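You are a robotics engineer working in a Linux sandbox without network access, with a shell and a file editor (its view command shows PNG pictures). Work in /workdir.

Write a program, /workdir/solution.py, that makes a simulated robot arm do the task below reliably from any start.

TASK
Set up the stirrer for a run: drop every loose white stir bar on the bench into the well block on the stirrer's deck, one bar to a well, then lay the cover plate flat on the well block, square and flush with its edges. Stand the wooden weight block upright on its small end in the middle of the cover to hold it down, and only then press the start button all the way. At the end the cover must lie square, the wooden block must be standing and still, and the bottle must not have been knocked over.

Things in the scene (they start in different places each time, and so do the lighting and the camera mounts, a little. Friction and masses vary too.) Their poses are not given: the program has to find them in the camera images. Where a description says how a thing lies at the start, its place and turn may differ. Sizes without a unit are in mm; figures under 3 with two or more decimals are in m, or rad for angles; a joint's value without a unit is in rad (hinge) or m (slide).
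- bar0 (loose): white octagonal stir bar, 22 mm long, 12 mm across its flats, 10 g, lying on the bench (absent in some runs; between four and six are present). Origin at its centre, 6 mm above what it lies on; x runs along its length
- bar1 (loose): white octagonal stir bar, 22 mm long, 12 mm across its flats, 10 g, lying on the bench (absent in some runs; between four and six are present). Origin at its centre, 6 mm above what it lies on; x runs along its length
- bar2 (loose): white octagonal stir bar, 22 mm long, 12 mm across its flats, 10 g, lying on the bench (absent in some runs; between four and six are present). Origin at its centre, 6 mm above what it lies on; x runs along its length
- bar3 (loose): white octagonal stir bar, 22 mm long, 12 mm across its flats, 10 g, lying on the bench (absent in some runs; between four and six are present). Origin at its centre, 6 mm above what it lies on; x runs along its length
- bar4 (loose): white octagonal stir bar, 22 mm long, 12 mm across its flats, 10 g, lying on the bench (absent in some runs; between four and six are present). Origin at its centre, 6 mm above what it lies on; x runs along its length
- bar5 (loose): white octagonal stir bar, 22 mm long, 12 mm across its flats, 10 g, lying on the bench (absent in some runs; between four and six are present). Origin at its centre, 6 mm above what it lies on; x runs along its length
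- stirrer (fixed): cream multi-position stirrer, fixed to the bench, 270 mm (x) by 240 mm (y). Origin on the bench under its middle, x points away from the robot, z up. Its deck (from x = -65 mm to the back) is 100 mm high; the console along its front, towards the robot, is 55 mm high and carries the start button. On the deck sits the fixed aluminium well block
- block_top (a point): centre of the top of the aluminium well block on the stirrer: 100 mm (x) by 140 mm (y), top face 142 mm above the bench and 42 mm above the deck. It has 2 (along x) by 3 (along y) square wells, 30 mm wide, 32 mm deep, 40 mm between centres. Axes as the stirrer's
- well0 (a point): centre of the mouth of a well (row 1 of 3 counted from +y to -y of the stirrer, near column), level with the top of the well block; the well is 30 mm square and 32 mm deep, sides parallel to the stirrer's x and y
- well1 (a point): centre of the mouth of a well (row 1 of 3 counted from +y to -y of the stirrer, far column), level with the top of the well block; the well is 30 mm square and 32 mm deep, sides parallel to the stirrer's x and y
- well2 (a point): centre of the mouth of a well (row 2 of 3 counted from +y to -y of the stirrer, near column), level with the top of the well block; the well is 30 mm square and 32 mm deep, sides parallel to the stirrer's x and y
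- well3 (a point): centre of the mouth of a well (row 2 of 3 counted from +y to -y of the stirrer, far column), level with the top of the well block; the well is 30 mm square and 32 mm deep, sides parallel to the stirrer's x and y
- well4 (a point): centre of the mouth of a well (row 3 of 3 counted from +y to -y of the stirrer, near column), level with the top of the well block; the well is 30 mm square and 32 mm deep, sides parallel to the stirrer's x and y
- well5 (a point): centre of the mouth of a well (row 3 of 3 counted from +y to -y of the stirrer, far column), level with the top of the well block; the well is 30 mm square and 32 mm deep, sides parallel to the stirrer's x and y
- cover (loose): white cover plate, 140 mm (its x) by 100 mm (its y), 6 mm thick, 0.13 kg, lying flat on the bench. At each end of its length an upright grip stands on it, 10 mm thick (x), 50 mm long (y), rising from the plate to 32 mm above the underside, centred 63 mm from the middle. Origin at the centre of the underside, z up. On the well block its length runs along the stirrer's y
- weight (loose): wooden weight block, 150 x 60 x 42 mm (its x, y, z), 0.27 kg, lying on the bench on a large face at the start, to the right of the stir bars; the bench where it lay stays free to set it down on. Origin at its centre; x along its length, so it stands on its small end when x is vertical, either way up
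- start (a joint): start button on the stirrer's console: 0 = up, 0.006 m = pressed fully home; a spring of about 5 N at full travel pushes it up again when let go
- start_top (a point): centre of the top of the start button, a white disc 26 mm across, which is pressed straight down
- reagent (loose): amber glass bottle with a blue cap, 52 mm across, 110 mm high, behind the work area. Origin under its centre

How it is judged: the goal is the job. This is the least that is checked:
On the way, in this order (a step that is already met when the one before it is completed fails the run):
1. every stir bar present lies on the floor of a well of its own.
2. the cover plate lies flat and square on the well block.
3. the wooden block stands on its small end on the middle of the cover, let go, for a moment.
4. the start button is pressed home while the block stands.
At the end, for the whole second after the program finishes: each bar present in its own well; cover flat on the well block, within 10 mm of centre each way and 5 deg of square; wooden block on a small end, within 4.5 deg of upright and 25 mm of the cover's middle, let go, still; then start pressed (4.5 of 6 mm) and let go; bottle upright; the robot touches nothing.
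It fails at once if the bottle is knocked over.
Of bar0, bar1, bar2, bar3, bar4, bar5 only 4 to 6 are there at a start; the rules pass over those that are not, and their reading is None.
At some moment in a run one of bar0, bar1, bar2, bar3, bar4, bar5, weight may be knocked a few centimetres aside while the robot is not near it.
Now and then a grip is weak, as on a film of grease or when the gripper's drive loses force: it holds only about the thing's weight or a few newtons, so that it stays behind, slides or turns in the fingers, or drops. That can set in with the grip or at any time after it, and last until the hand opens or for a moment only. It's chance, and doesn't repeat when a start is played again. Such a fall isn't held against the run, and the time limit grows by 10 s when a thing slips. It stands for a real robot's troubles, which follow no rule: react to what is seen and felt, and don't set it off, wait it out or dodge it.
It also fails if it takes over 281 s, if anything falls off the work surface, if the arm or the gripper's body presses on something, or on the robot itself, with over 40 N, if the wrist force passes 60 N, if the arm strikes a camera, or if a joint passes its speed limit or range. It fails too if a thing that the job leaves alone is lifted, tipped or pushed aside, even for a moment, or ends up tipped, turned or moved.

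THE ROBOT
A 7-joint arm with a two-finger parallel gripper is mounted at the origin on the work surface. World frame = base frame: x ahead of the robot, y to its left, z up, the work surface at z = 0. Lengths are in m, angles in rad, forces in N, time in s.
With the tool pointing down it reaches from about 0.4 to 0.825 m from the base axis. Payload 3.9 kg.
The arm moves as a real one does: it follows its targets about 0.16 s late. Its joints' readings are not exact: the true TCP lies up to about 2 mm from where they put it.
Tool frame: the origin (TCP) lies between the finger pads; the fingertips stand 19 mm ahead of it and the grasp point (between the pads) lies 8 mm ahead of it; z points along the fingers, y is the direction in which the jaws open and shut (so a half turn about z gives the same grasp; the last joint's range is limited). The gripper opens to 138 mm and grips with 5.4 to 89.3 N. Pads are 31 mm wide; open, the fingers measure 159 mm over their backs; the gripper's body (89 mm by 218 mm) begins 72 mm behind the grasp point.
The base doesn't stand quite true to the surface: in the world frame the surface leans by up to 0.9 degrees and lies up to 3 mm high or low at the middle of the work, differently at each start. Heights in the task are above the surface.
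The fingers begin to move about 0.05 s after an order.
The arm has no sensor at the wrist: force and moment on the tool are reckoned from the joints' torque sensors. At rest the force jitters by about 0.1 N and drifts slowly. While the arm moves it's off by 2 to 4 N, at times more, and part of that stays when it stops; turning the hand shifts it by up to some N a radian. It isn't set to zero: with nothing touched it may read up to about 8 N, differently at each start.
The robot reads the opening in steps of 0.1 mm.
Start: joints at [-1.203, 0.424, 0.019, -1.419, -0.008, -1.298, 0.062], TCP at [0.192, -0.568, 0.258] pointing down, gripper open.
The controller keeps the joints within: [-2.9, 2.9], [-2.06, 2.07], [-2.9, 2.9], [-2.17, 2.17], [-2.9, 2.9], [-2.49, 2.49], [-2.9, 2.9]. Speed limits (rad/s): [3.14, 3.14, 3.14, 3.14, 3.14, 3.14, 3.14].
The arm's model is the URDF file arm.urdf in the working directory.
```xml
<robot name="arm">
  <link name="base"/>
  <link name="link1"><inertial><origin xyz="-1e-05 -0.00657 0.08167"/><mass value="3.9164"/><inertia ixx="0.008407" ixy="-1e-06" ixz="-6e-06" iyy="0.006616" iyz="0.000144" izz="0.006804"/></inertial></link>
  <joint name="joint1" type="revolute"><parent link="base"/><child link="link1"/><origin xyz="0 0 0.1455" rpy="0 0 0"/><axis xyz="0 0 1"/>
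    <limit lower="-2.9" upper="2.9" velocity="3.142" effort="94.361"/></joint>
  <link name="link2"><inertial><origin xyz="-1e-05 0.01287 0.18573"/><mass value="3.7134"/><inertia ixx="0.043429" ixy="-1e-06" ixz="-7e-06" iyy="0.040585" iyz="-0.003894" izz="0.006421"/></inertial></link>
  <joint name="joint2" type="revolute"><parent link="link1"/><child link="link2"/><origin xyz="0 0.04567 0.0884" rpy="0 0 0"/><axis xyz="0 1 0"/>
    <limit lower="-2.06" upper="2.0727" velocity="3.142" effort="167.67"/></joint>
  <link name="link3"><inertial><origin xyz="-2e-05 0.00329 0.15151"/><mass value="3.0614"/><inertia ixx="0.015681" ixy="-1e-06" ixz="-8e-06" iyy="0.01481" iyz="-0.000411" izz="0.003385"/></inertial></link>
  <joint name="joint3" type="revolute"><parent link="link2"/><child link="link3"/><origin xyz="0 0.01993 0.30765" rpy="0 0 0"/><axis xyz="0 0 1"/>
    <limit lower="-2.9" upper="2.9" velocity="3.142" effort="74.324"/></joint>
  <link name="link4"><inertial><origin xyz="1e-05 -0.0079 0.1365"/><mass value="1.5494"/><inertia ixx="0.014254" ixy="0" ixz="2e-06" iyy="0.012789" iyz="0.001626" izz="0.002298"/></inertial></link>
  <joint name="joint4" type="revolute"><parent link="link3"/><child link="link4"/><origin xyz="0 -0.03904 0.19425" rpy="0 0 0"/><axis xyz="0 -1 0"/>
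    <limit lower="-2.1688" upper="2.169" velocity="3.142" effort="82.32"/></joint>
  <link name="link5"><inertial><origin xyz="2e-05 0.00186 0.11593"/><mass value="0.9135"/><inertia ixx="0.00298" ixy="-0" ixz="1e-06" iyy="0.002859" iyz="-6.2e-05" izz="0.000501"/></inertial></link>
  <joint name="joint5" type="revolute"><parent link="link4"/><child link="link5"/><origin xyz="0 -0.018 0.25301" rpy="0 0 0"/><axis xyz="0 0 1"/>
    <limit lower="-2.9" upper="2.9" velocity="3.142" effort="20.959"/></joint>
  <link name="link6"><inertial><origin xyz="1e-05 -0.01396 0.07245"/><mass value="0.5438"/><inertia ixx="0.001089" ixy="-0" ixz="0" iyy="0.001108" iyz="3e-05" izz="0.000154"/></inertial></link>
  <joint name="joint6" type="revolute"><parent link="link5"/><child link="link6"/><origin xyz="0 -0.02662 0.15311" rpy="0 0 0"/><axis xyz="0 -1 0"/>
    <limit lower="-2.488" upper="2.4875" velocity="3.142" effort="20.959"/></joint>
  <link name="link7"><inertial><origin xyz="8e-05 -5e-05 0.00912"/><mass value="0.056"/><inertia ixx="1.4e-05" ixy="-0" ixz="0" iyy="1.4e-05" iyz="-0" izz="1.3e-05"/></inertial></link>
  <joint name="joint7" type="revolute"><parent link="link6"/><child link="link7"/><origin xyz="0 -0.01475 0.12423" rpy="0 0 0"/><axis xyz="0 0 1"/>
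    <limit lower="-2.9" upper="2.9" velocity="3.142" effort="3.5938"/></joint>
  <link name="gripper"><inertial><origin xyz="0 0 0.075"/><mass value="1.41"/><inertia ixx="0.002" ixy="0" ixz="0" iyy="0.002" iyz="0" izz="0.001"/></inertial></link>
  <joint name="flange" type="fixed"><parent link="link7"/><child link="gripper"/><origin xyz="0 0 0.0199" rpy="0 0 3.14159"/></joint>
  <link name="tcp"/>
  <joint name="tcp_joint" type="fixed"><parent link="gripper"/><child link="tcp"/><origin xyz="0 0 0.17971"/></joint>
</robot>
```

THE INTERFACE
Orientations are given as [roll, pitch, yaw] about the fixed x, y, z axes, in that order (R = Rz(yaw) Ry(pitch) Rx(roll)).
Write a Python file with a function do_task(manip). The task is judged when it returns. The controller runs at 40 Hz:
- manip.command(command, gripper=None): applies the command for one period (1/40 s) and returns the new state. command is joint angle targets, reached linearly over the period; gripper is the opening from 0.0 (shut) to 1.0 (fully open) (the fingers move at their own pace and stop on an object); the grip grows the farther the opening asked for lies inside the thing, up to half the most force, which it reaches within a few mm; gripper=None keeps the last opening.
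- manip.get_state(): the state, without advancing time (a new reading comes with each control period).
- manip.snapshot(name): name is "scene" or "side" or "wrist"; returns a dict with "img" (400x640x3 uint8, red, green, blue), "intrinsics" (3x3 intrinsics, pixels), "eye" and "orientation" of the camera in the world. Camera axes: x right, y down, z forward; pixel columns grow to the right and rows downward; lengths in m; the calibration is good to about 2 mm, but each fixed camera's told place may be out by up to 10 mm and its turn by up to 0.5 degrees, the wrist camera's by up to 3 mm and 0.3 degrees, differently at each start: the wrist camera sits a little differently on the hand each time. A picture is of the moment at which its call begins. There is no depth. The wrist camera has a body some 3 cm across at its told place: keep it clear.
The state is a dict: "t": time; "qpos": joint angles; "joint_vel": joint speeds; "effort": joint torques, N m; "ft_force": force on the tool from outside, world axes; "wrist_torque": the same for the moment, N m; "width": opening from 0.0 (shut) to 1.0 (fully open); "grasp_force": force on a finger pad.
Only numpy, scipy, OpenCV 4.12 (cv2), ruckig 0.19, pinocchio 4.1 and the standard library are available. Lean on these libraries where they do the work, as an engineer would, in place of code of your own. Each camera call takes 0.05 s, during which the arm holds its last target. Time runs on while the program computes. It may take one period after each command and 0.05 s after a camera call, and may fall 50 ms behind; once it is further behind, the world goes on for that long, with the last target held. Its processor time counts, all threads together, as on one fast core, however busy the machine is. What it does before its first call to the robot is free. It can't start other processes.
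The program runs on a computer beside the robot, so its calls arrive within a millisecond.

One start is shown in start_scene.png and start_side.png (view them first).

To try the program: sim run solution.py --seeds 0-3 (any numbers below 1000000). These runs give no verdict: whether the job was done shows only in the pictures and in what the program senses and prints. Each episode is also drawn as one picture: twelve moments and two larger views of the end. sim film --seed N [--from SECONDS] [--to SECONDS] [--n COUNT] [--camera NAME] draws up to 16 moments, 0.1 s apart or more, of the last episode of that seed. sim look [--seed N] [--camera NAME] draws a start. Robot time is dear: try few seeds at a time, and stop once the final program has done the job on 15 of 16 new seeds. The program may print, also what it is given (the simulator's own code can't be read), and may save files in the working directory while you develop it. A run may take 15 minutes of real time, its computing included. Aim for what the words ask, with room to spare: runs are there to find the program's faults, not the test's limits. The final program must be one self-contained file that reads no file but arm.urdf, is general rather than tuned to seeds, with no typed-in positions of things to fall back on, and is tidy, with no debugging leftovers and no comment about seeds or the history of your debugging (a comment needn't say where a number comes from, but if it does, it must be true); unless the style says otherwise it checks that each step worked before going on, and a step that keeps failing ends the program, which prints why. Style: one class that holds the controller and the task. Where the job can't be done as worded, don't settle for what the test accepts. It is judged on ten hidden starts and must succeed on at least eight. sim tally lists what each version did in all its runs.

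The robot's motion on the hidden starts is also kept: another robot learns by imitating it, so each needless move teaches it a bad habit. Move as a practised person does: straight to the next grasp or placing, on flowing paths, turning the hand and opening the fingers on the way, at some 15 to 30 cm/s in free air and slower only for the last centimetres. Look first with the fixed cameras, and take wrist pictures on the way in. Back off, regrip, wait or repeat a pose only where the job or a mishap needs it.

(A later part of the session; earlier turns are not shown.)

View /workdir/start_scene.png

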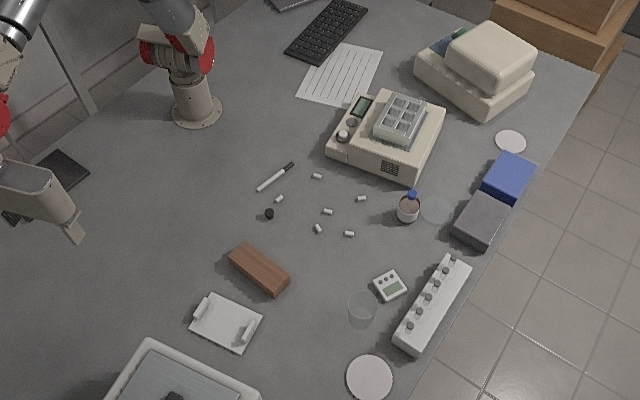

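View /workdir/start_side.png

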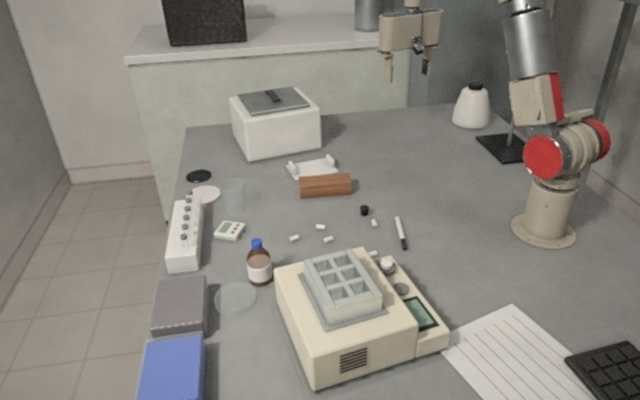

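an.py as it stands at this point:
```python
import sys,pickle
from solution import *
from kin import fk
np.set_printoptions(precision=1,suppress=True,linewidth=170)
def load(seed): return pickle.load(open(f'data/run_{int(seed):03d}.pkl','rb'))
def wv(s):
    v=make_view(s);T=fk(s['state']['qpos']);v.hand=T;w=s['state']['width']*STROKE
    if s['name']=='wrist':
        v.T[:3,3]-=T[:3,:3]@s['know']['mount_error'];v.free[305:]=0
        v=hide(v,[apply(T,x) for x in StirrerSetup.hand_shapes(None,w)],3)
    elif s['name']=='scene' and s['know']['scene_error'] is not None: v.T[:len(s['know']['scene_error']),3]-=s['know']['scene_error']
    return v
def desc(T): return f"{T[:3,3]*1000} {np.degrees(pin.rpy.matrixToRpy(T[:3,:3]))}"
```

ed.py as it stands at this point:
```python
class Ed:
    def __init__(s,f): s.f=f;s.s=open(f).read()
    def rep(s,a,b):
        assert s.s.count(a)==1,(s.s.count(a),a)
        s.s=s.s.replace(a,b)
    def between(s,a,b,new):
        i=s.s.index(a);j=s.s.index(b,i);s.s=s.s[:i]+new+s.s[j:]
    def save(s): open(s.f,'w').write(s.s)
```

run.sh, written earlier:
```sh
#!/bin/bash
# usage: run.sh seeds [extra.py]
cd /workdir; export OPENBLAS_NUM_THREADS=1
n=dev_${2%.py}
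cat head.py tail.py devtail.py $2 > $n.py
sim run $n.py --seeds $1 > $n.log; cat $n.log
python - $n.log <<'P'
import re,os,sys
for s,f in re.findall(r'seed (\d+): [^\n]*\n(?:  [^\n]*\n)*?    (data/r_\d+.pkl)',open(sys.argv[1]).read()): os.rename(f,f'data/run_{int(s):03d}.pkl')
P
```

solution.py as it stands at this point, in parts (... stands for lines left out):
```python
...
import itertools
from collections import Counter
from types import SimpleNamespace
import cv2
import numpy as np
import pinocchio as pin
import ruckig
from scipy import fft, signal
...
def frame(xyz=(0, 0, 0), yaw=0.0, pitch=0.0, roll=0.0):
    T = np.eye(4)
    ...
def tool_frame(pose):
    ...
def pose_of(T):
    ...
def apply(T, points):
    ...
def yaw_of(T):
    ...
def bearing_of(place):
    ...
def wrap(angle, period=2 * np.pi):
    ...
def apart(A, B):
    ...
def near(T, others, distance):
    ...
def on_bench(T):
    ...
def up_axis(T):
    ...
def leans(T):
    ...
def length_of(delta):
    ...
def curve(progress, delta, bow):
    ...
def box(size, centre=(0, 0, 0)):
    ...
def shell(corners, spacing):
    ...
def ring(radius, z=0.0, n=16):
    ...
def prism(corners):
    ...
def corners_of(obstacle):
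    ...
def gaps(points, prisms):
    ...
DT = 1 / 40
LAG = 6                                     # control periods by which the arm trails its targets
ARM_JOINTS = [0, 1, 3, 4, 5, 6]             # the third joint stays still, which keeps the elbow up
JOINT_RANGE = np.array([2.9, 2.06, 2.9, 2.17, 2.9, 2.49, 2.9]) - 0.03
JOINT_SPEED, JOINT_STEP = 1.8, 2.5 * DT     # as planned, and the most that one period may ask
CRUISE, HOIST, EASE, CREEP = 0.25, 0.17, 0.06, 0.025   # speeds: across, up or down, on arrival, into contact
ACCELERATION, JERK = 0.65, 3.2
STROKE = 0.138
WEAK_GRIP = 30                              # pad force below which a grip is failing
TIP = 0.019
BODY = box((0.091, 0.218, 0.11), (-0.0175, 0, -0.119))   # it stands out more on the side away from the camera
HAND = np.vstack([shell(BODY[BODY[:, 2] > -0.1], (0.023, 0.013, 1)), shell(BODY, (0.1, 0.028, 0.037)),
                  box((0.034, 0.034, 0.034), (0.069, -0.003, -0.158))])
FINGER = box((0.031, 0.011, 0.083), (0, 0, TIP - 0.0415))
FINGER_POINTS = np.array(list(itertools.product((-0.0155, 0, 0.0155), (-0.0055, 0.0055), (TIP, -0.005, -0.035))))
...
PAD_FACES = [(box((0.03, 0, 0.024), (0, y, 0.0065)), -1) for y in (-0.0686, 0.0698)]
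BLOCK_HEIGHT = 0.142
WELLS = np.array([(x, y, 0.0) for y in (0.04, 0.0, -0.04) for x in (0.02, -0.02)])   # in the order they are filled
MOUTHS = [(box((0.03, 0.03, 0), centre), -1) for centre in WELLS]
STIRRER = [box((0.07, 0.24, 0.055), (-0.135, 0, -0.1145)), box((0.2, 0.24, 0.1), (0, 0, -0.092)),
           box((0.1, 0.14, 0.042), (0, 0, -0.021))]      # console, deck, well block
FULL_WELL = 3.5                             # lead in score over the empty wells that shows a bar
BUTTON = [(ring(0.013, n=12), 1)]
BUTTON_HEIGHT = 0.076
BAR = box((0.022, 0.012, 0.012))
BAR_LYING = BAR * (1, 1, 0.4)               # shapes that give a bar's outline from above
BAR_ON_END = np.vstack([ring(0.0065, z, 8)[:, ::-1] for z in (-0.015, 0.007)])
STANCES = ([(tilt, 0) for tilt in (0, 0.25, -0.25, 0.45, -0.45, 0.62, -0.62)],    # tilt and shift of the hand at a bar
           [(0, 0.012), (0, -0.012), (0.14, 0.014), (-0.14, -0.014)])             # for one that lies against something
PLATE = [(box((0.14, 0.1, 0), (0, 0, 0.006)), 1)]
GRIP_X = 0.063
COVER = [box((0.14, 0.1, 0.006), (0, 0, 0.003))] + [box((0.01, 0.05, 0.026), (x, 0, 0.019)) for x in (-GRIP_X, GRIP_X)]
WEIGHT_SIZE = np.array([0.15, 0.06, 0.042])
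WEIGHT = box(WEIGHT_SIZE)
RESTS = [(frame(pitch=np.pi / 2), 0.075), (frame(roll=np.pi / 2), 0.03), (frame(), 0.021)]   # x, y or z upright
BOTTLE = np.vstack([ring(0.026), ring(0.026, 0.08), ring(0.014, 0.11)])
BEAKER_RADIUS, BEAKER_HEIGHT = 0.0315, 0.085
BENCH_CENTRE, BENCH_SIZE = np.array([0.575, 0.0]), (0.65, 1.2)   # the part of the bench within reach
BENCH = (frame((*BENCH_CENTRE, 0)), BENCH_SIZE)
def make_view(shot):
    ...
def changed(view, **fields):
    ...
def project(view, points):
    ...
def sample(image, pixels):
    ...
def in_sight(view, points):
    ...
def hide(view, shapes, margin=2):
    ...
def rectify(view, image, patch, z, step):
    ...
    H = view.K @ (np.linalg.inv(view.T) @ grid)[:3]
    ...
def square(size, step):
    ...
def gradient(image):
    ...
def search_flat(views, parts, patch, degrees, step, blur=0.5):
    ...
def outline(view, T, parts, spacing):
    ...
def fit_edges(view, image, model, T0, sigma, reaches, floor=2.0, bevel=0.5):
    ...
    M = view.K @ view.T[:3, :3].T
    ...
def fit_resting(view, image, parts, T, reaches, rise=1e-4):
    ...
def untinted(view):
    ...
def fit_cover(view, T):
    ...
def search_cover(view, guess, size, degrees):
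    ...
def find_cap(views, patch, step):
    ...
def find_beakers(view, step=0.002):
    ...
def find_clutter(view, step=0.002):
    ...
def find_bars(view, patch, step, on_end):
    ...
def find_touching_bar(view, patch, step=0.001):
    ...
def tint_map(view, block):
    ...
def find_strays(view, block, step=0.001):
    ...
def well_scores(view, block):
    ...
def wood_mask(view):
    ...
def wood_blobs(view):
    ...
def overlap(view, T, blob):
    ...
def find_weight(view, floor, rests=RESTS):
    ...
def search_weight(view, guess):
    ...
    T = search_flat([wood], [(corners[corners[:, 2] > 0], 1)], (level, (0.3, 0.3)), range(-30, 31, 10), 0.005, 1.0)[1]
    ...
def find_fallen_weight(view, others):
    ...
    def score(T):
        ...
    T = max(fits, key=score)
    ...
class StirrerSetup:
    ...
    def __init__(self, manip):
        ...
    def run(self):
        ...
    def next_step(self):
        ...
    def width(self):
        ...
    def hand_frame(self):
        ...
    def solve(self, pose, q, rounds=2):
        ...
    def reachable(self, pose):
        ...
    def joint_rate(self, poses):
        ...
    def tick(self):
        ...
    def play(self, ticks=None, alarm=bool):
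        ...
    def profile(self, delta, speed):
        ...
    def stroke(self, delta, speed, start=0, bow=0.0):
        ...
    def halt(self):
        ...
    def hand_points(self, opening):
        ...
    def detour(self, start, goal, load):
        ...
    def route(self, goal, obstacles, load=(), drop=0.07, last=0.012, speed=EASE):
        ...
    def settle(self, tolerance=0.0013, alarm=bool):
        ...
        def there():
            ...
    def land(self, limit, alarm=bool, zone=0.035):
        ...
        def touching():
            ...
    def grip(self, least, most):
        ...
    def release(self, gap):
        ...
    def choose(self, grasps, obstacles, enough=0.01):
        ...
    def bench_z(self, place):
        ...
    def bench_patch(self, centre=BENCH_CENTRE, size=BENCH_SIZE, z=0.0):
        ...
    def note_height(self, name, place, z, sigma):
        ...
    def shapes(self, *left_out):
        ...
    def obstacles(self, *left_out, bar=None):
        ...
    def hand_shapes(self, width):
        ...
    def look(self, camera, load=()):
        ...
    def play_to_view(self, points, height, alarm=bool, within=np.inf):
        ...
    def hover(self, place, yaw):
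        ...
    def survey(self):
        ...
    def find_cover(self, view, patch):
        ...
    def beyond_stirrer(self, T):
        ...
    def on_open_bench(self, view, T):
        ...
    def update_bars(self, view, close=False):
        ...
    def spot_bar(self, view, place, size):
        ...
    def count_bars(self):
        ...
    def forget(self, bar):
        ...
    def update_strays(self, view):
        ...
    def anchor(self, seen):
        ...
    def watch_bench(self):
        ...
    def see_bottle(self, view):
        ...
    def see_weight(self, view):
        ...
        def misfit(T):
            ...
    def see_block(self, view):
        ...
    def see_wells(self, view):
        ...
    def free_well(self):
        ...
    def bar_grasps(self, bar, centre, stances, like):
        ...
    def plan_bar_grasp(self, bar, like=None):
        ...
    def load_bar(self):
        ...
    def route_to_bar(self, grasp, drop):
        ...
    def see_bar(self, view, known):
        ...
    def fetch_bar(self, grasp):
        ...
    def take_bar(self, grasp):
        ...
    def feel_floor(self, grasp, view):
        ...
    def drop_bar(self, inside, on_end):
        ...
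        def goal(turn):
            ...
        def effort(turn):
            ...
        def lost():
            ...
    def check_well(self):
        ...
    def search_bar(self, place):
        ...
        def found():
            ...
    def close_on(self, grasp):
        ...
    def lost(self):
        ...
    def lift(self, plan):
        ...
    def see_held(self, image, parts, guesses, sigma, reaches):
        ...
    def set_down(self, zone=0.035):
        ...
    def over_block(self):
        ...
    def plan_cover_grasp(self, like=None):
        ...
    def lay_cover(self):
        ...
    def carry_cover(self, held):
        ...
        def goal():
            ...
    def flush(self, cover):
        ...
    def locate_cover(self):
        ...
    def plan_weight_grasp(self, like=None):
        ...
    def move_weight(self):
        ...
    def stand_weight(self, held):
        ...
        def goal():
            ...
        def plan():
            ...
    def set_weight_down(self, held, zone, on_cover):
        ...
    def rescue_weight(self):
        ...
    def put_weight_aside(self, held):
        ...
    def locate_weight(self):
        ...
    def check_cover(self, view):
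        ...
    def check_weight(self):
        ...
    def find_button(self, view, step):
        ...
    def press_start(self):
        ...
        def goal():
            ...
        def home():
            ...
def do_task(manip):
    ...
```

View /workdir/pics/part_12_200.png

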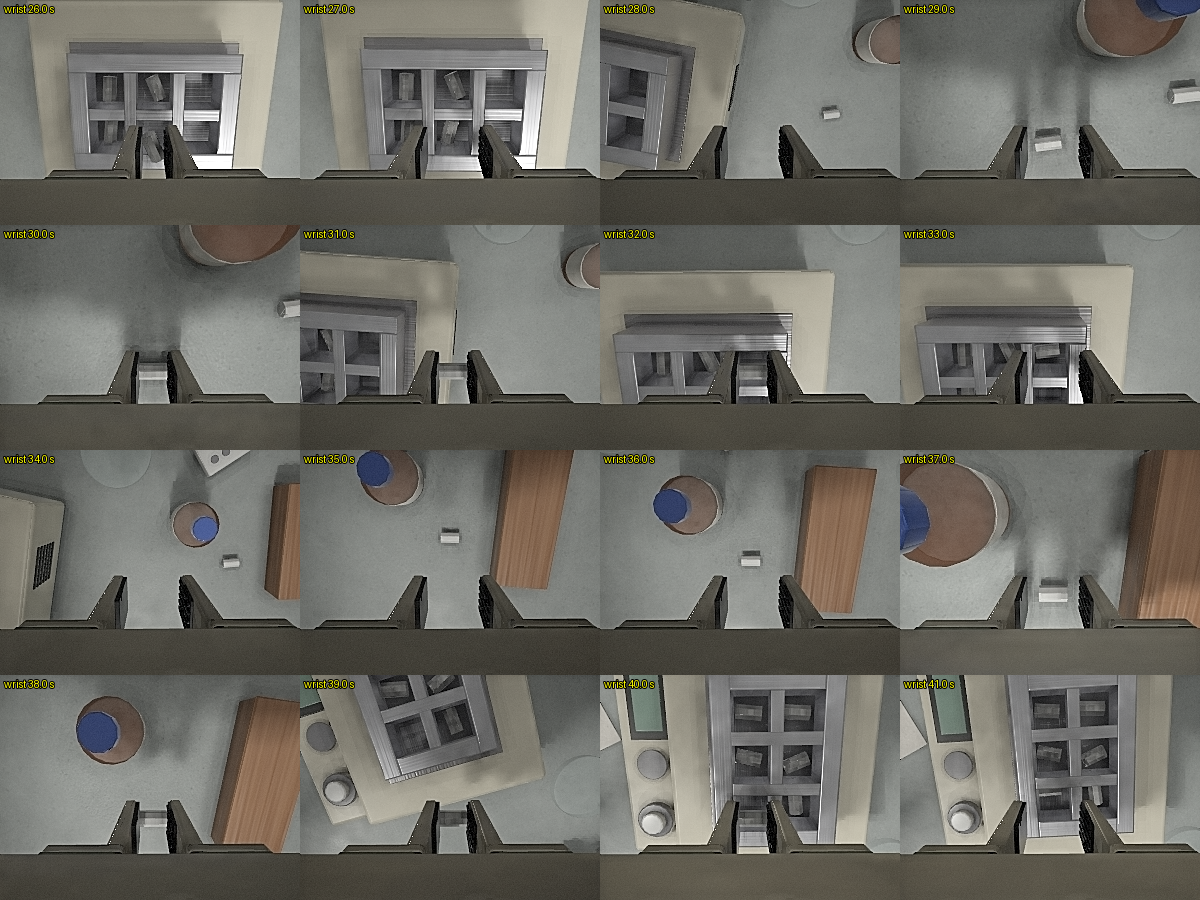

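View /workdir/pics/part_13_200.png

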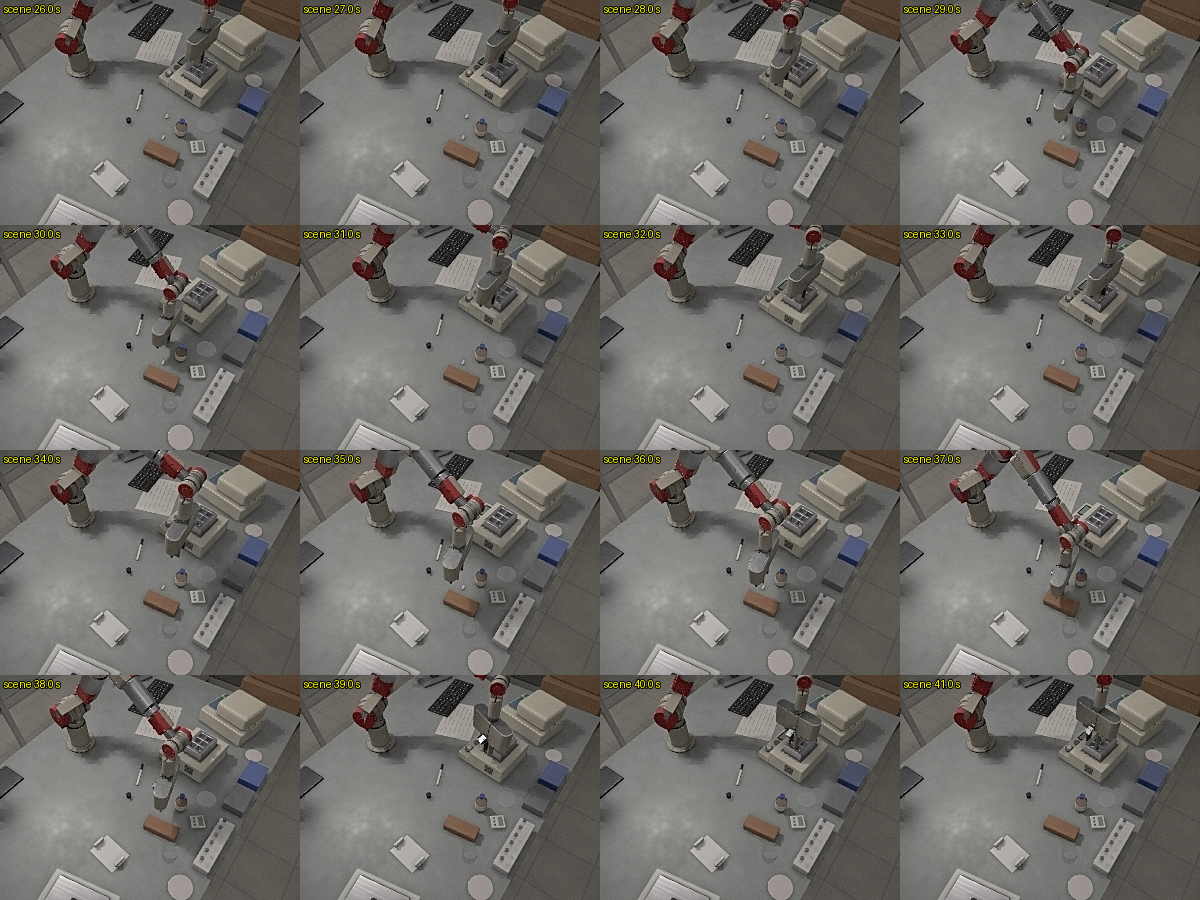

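```bash
cd /workdir && ./run.sh 200 | head -12; export OPENBLAS_NUM_THREADS=1; python - <<'E'
from an import *
r=load(200)
for s in r['shots']:
    if 27<s['state']['t']<37:
        k=s['know'];v=wv(s);print(round(s['state']['t'],2),s['name'],s['who'],[desc(b) for b in k['bars']])
        if s['name']=='wrist':
            below=v.T[:2,3]+v.T[2,3]*v.T[:2,2]
            print('    found',[desc(b) for b in find_bars(v,(frame((*below,0)),(.5,.5)),.00125,False)])
            if s['who']=='fetch_bar': cv2.imwrite('m.png',s['img'][:,:,::-1]) if s['state']['t']<35 else None
E
```

```text
seed 200: ran (65.06 s, 0.18 s of it while the program computed)
  peaks (forces smoothed over 0.04 s; joint_speed as a share of its limit): {'wrist_N': 17.12, 'joint_speed': 0.43}
  printed:
    35.3 s, load_bar: the bar is not where it seemed to be
    Done after 63.5 s.
    plane [ 0.0005 -0.0003 -0.0014] 2 filled 6 [11.1, 12.2, 10.5, 10.6, 12.7, 9.9]
    weak [] slow [(20.1, 'watch_bench', 80, 0, 23), (26.8, 'watch_bench', 76, 0, 18), (32.5, 'watch_bench', 68, 0, 20), (35.3, 'watch_bench', 100, 0, 19)]
    data/r_1799226290898870284.pkl
seed 200 drawn, picture: /workdir/pics/film_79_200.png
1 run
27.23 wrist check_well ['[ 620.2 -115.6    6. ] [ 0. -0. 97.]', '[570.1 -10.6   6.6] [  0.   -0.  100.2]']
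    found ['[594.8 249.8   6. ] [ 0.  -0.  76.5]']
28.23 wrist fetch_bar ['[ 620.2 -115.6    6. ] [ 0. -0. 97.]', '[570.1 -10.6   6.6] [  0.   -0.  100.2]']
    found ['[ 619.9 -121.6    6. ] [  0.   -0.  101.8]']
28.58 wrist fetch_bar ['[ 619.9 -121.6    6.6] [  0.   -0.  101.9]', '[570.1 -10.6   6.6] [  0.   -0.  100.2]']
    found ['[ 619.7 -120.     6. ] [  0.   -0.  102.7]', '[570.  -11.5   6. ] [  0.   -0.  101.1]']
30.91 wrist drop_bar ['[ 619.9 -119.6    6.6] [  0.   -0.  103.4]']
    found []
32.46 scene watch_bench ['[ 619.9 -119.6    6.6] [  0.   -0.  103.4]']
32.98 wrist check_well ['[ 619.9 -119.6    6.6] [  0.   -0.  103.4]']
    found ['[599.1 160.    6. ] [   0.     0.  -171.2]']
34.23 wrist fetch_bar ['[ 619.9 -119.6    6.6] [  0.   -0.  103.4]']
    found []
35.23 wrist search_bar []
    found ['[ 619.7 -119.3    6. ] [  0.   -0.  100.7]']
35.28 scene watch_bench []
35.93 wrist fetch_bar ['[ 619.8 -119.2    6.6] [  0.   -0.  101.2]']
    found ['[ 619.8 -118.7    6. ] [  0.   -0.  101.5]']
```

```bash
cd /workdir && export OPENBLAS_NUM_THREADS=1; python - <<'E'
from an import *
r=load(200)
s=[s for s in r['shots'] if abs(s['state']['t']-34.23)<.02][0]
k=s['know'];v=wv(s);b=k['bars'][0]
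print(project(v,b[:3,3]),v.T[:3,3])
step=.00125
patch=(frame((*b[:2,3],0.0005)),(.06,.06))
im,grid=rectify(v,v.white,patch,.009,step)
print(im[12:36:1,14:34].astype(int))
print(find_touching_bar(v,patch))
x=s['img'][:,:,::-1].copy();x[v.free==0]//=2
cv2.imwrite('m.png',np.hstack([x,cv2.resize(np.dstack([np.uint8(im)]*3),(400,400),interpolation=cv2.INTER_NEAREST)]))
E
```

View /workdir/m.png

```text
[397.9 208.8] [ 0.7 -0.1  0.3]
[[135 133 134 135 136 127 128 129 126 134 131 139 125 123 120 127 128 131 131 133]
 [134 134 130 131 130 126 127 126 151 157 160 160 149 148 126 123 120 124 129 135]
 [137 132 131 127 131 125 125 117 176 175 172 169 162 163 138 127 128 129 129 131]
 [138 134 133 131 126 123 124 109 196 186 184 183 183 180 133 130 135 126 114 121]
 [146 135 136 132 122 121 122 100 196 188 184 186 190 179 135 133 134 108  97 106]
 [139 144 140 133 117 121 117 118 195 188 184 185 192 164 131 134 142  81  81  90]
 [ 77 122 144 135 117 117 113 145 192 189 184 185 193 152 131 139 136  70  62  71]
 [ 65  58 122 139 119 120 115 181 190 188 183 186 192 139 132 139 126  65  63  70]
 [ 73  63  67 118 124 121 114 196 188 187 185 187 185 129 134 143 113  54  61  64]
 [ 70  69  68  71 124 120 114 194 188 185 183 187 181 131 133 148  98  51  66  65]
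 [ 69  73  68  63 107 119 136 191 188 182 184 188 184 132 138 149  82  54  63  61]
 [ 72  70  70  61 130 114 156 189 188 184 181 189 165 131 140 140  72  61  63  63]
 [ 71  70  70  59 126 110 170 190 187 183 183 189 159 133 141 127  70  56  63  63]
 [ 70  72  68  55 124 116 187 192 185 184 184 189 141 134 143 111  62  61  64  66]
 [ 62  73  66  67 122 138 191 194 184 185 185 191 136 135 148  98  56  61  63  65]
 [ 59  66  67  91 121 154 190 194 184 182 186 192 135 138 153  85  57  64  63  68]
 [ 59  58  58 117 117 179 192 191 184 183 186 187 131 141 150  72  54  62  64  70]
 [ 56  54  37 140 122 186 191 184 181 186 191 171 133 141 131  70  62  68  67  77]
 [ 47  32  38 140 120 173 165 175 174 174 184 146 136 145 114  67  66  68  72  81]
 [ 33 147 148 137 133 153 162 154 159 165 163 125 127 137  88  68  68  69  70  88]
 [  6 153 141 137 133 134 123 123 136 143 145 121 125 133  90  93  89  86  86 100]
 [141 147 141 141 127 122 128 118 101 104 108 113 119 128 100 106 109 109 108 110]
 [145 139 141 139 130 125 126 125 115 110 108 115 117 113 106 120 120 116 120 123]
 [142 141 146 140 136 131 130 125 120 117 121 128 125 122 122 136 132 131 134 133]]
[[-0.2 -1.  -0.   0.6]
 [ 1.  -0.2 -0.  -0.1]
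 [ 0.  -0.   1.   0. ]
 [ 0.   0.   0.   1. ]]
```

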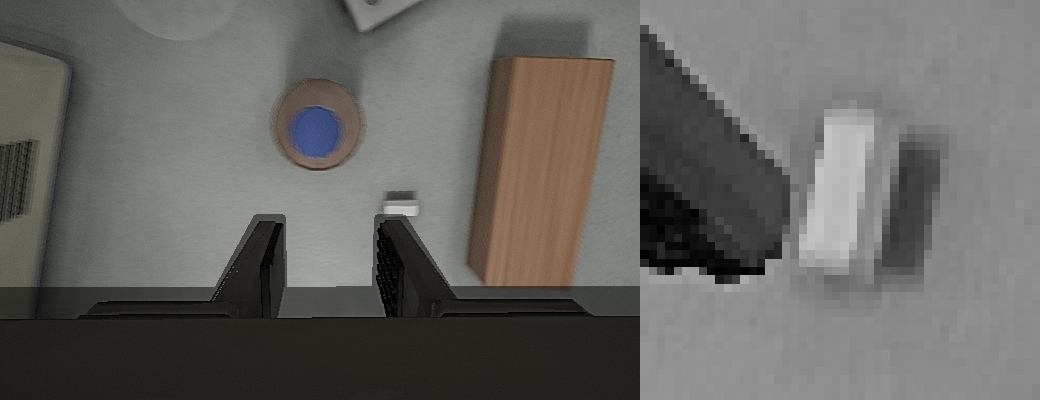

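```bash
cd /workdir && grep -n "BAR \* 2" head.py tail.py && sed -i 's/BAR \* 2)/AROUND_BAR)/' tail.py && python - <<'E'
from ed import Ed
e=Ed('head.py')
e.rep('''BAR_LYING = BAR''','''AROUND_BAR = shell(BAR * 2, 0.008)          # what a picture must show for a bar to be found in it
BAR_LYING = BAR''')
e.save()
E
cat head.py tail.py > solution.py; grep -n AROUND_BAR solution.py; awk 'length>120' solution.py
sim film --seed 201 --from 40.5 --to 43.3 --n 8 --camera wrist;sim film --seed 202 --from 27 --to 29.8 --n 8 --camera wrist;sim film --seed 203 --from 38.5 --to 41.3 --n 8 --camera wrist
python - <<'E'
import cv2,glob,os,numpy as np
cv2.imwrite('m.png',np.vstack([cv2.imread(max(glob.glob(f'pics/part_*_{s}.png'),key=os.path.getmtime)) for s in (201,202,203)]))
E
```

View /workdir/m.png

```text
tail.py:405:            gone = searched and in_sight(view, apply(old, BAR * 2)) == 1
tail.py:566:            gone = in_sight(hide(view, self.shapes(), 5), apply(bar, BAR * 2)) == 1
tail.py:581:            self.play_to_view(apply(grasp.bar, BAR * 2), height)
151:AROUND_BAR = shell(BAR * 2, 0.008)          # what a picture must show for a bar to be found in it
951:            gone = searched and in_sight(view, apply(old, AROUND_BAR)) == 1
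1112:            gone = in_sight(hide(view, self.shapes(), 5), apply(bar, AROUND_BAR)) == 1
1127:            self.play_to_view(apply(grasp.bar, AROUND_BAR), height)
picture: /workdir/pics/part_14_201.png
picture: /workdir/pics/part_15_202.png
picture: /workdir/pics/part_16_203.png
```

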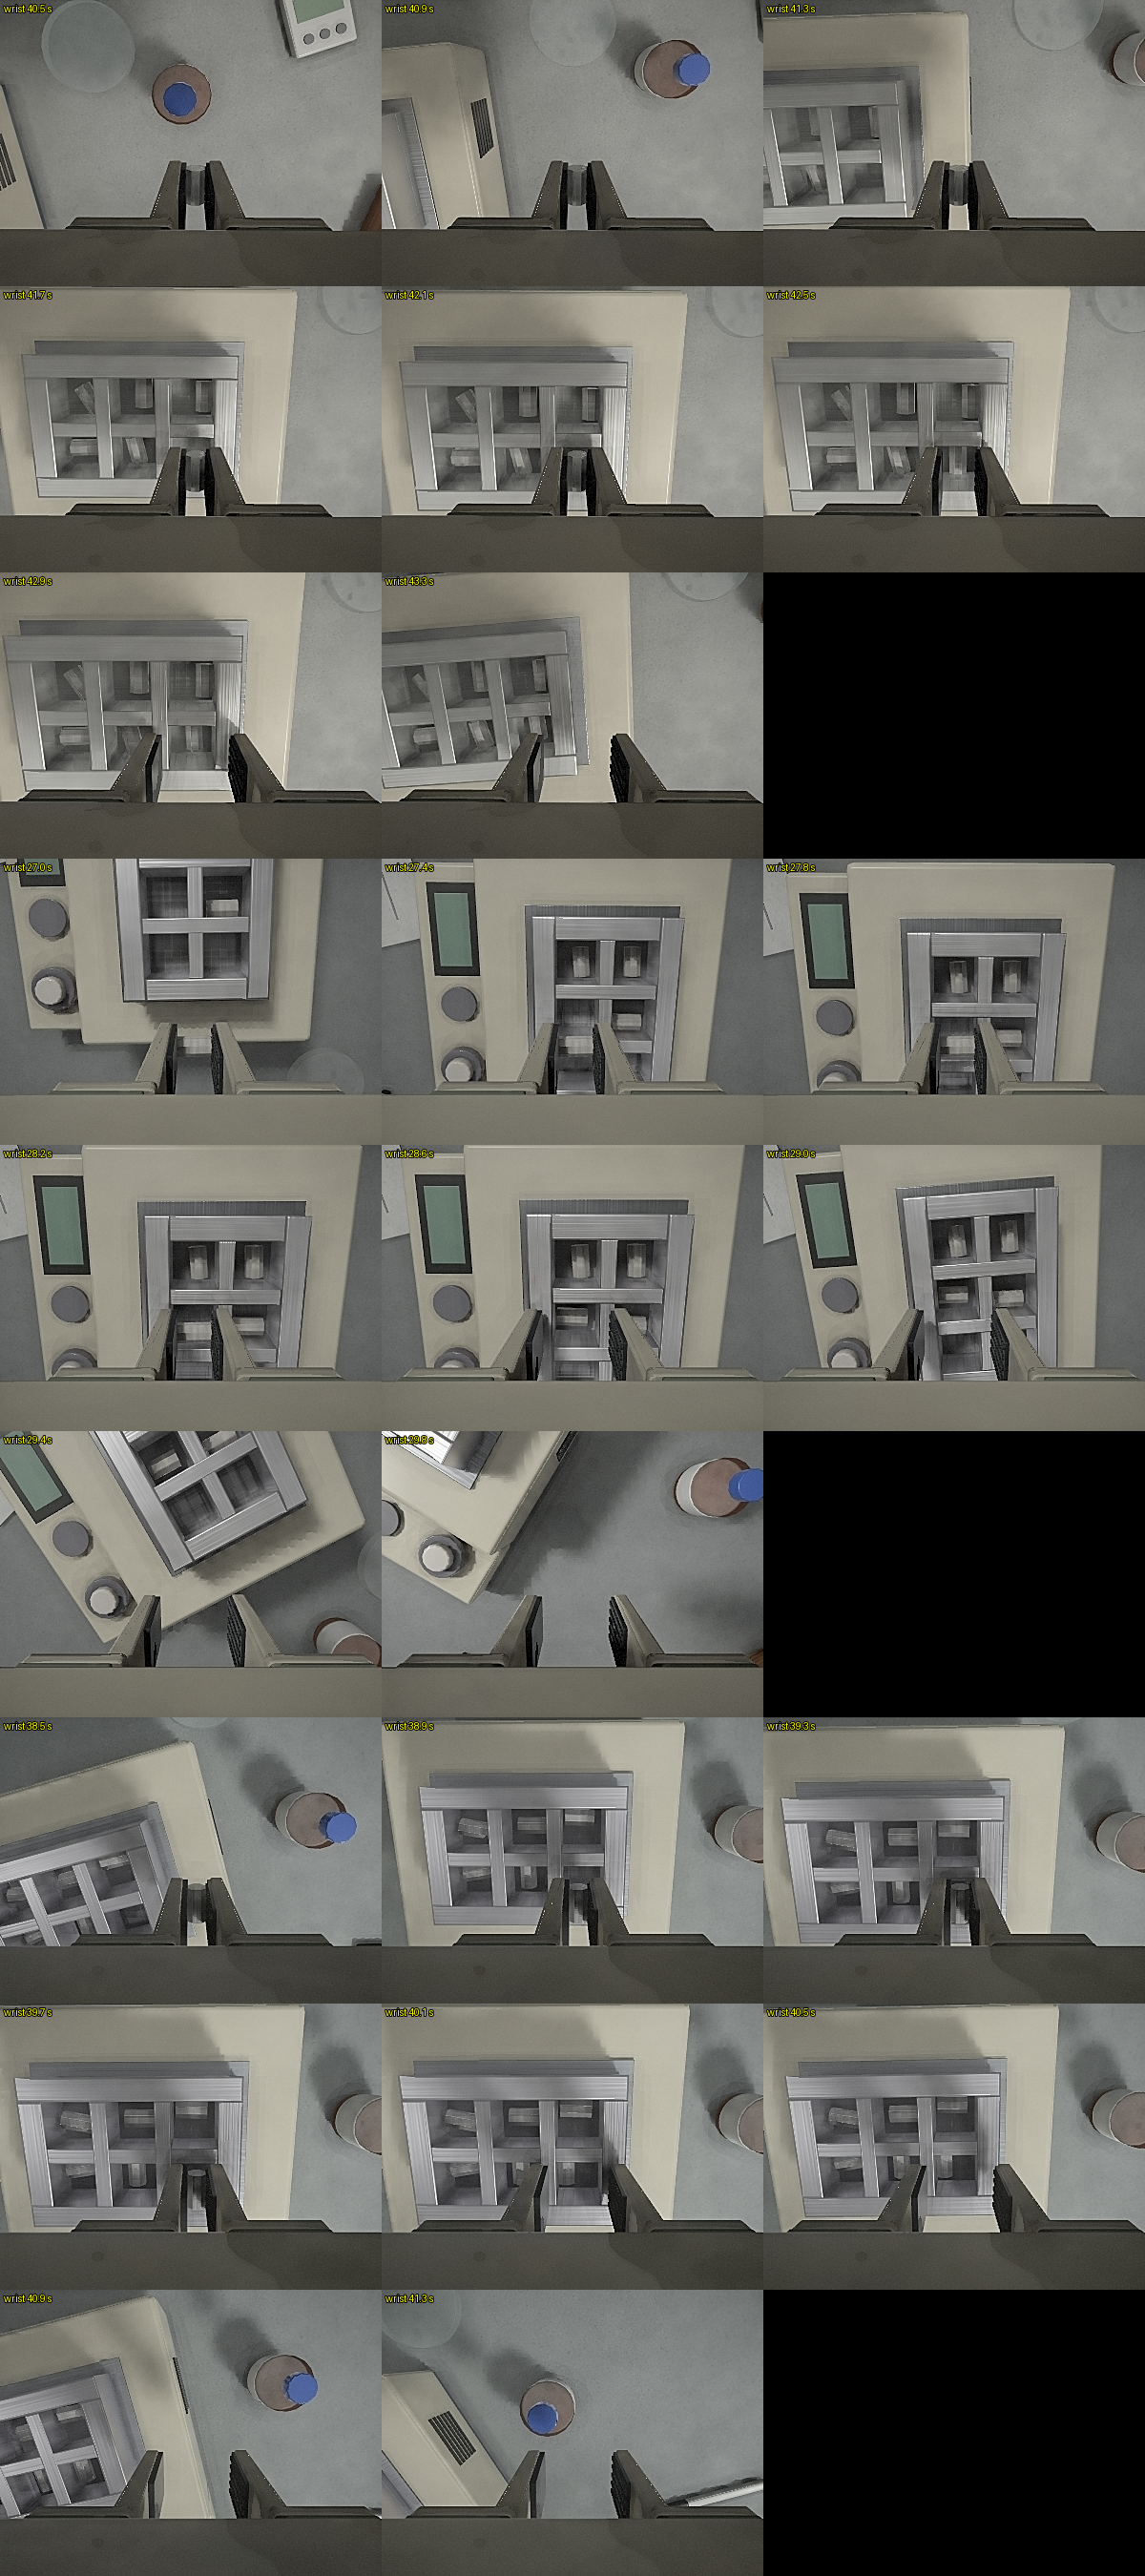

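```bash
cd /workdir && cat > val.sh <<'E'
#!/bin/bash
cd /workdir; sim run solution.py --seeds $1 | tee val_$1.log
python - val_$1.log <<'P'
import re,sys,subprocess,cv2,numpy as np
log=open(sys.argv[1]).read();rows=[];ends=[]
for s,T in re.findall(r'seed (\d+): [^\n]*?([\d.]+) s',log):
    T=float(T)
    out=subprocess.run(f'sim film --seed {s} --from {T-25.2:.1f} --to {T-21.7:.1f} --n 6 --camera wrist',shell=True,capture_output=True,text=True).stdout
    rows.append(cv2.imread(out.split()[-1]))
cv2.imwrite('m.png',np.vstack(rows))
P
E
chmod +x val.sh; md5sum solution.py; ./val.sh 204-207
```

```text
80cd278c2a66c6d423bc512c1b79f9cd  solution.py
seed 204: ran (54.0 s, 0.07 s of it while the program computed)
  peaks (forces smoothed over 0.04 s; joint_speed as a share of its limit): {'wrist_N': 25.77, 'joint_speed': 0.45}
  printed:
    Done after 52.7 s.
seed 205: ran (62.15 s)
  peaks (forces smoothed over 0.04 s; joint_speed as a share of its limit): {'wrist_N': 16.68, 'joint_speed': 0.41}
  printed:
    Done after 60.9 s.
seed 206: ran (119.62 s, 0.53 s of it while the program computed)
  peaks (forces smoothed over 0.04 s; joint_speed as a share of its limit): {'wrist_N': 14.77, 'joint_speed': 0.48}
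  printed:
    4.9 s, load_bar: the bar is not where it seemed to be
    49.5 s, press_start: the weight does not stand on the middle of the cover
    53.3 s, move_weight: the weight is not where it seemed to be
    59.6 s, press_start: the weight does not stand on the middle of the cover
    66.9 s, press_start: the weight does not stand on the middle of the cover
    74.3 s, press_start: the weight does not stand on the middle of the cover
    81.5 s, press_start: the weight does not stand on the middle of the cover
    89.1 s, press_start: the weight does not stand on the middle of the cover
    96.4 s, press_start: the weight does not stand on the middle of the cover
    103.8 s, press_start: the weight does not stand on the middle of the cover
    111.0 s, press_start: the weight does not stand on the middle of the cover
    118.3 s, press_start: the weight does not stand on the middle of the cover
    Stopped: press_start keeps failing: the weight does not stand on the middle of the cover
seed 207: ran (59.58 s)
  peaks (forces smoothed over 0.04 s; joint_speed as a share of its limit): {'wrist_N': 23.2, 'joint_speed': 0.72}
  printed:
    Done after 58.3 s.
seed 204 drawn, picture: /workdir/pics/film_83_204.png
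seed 205 drawn, picture: /workdir/pics/film_83_205.png
seed 206 drawn, picture: /workdir/pics/film_83_206.png
seed 207 drawn, picture: /workdir/pics/film_83_207.png
4 run
```

View /workdir/pics/film_83_206.png

View /workdir/m.png

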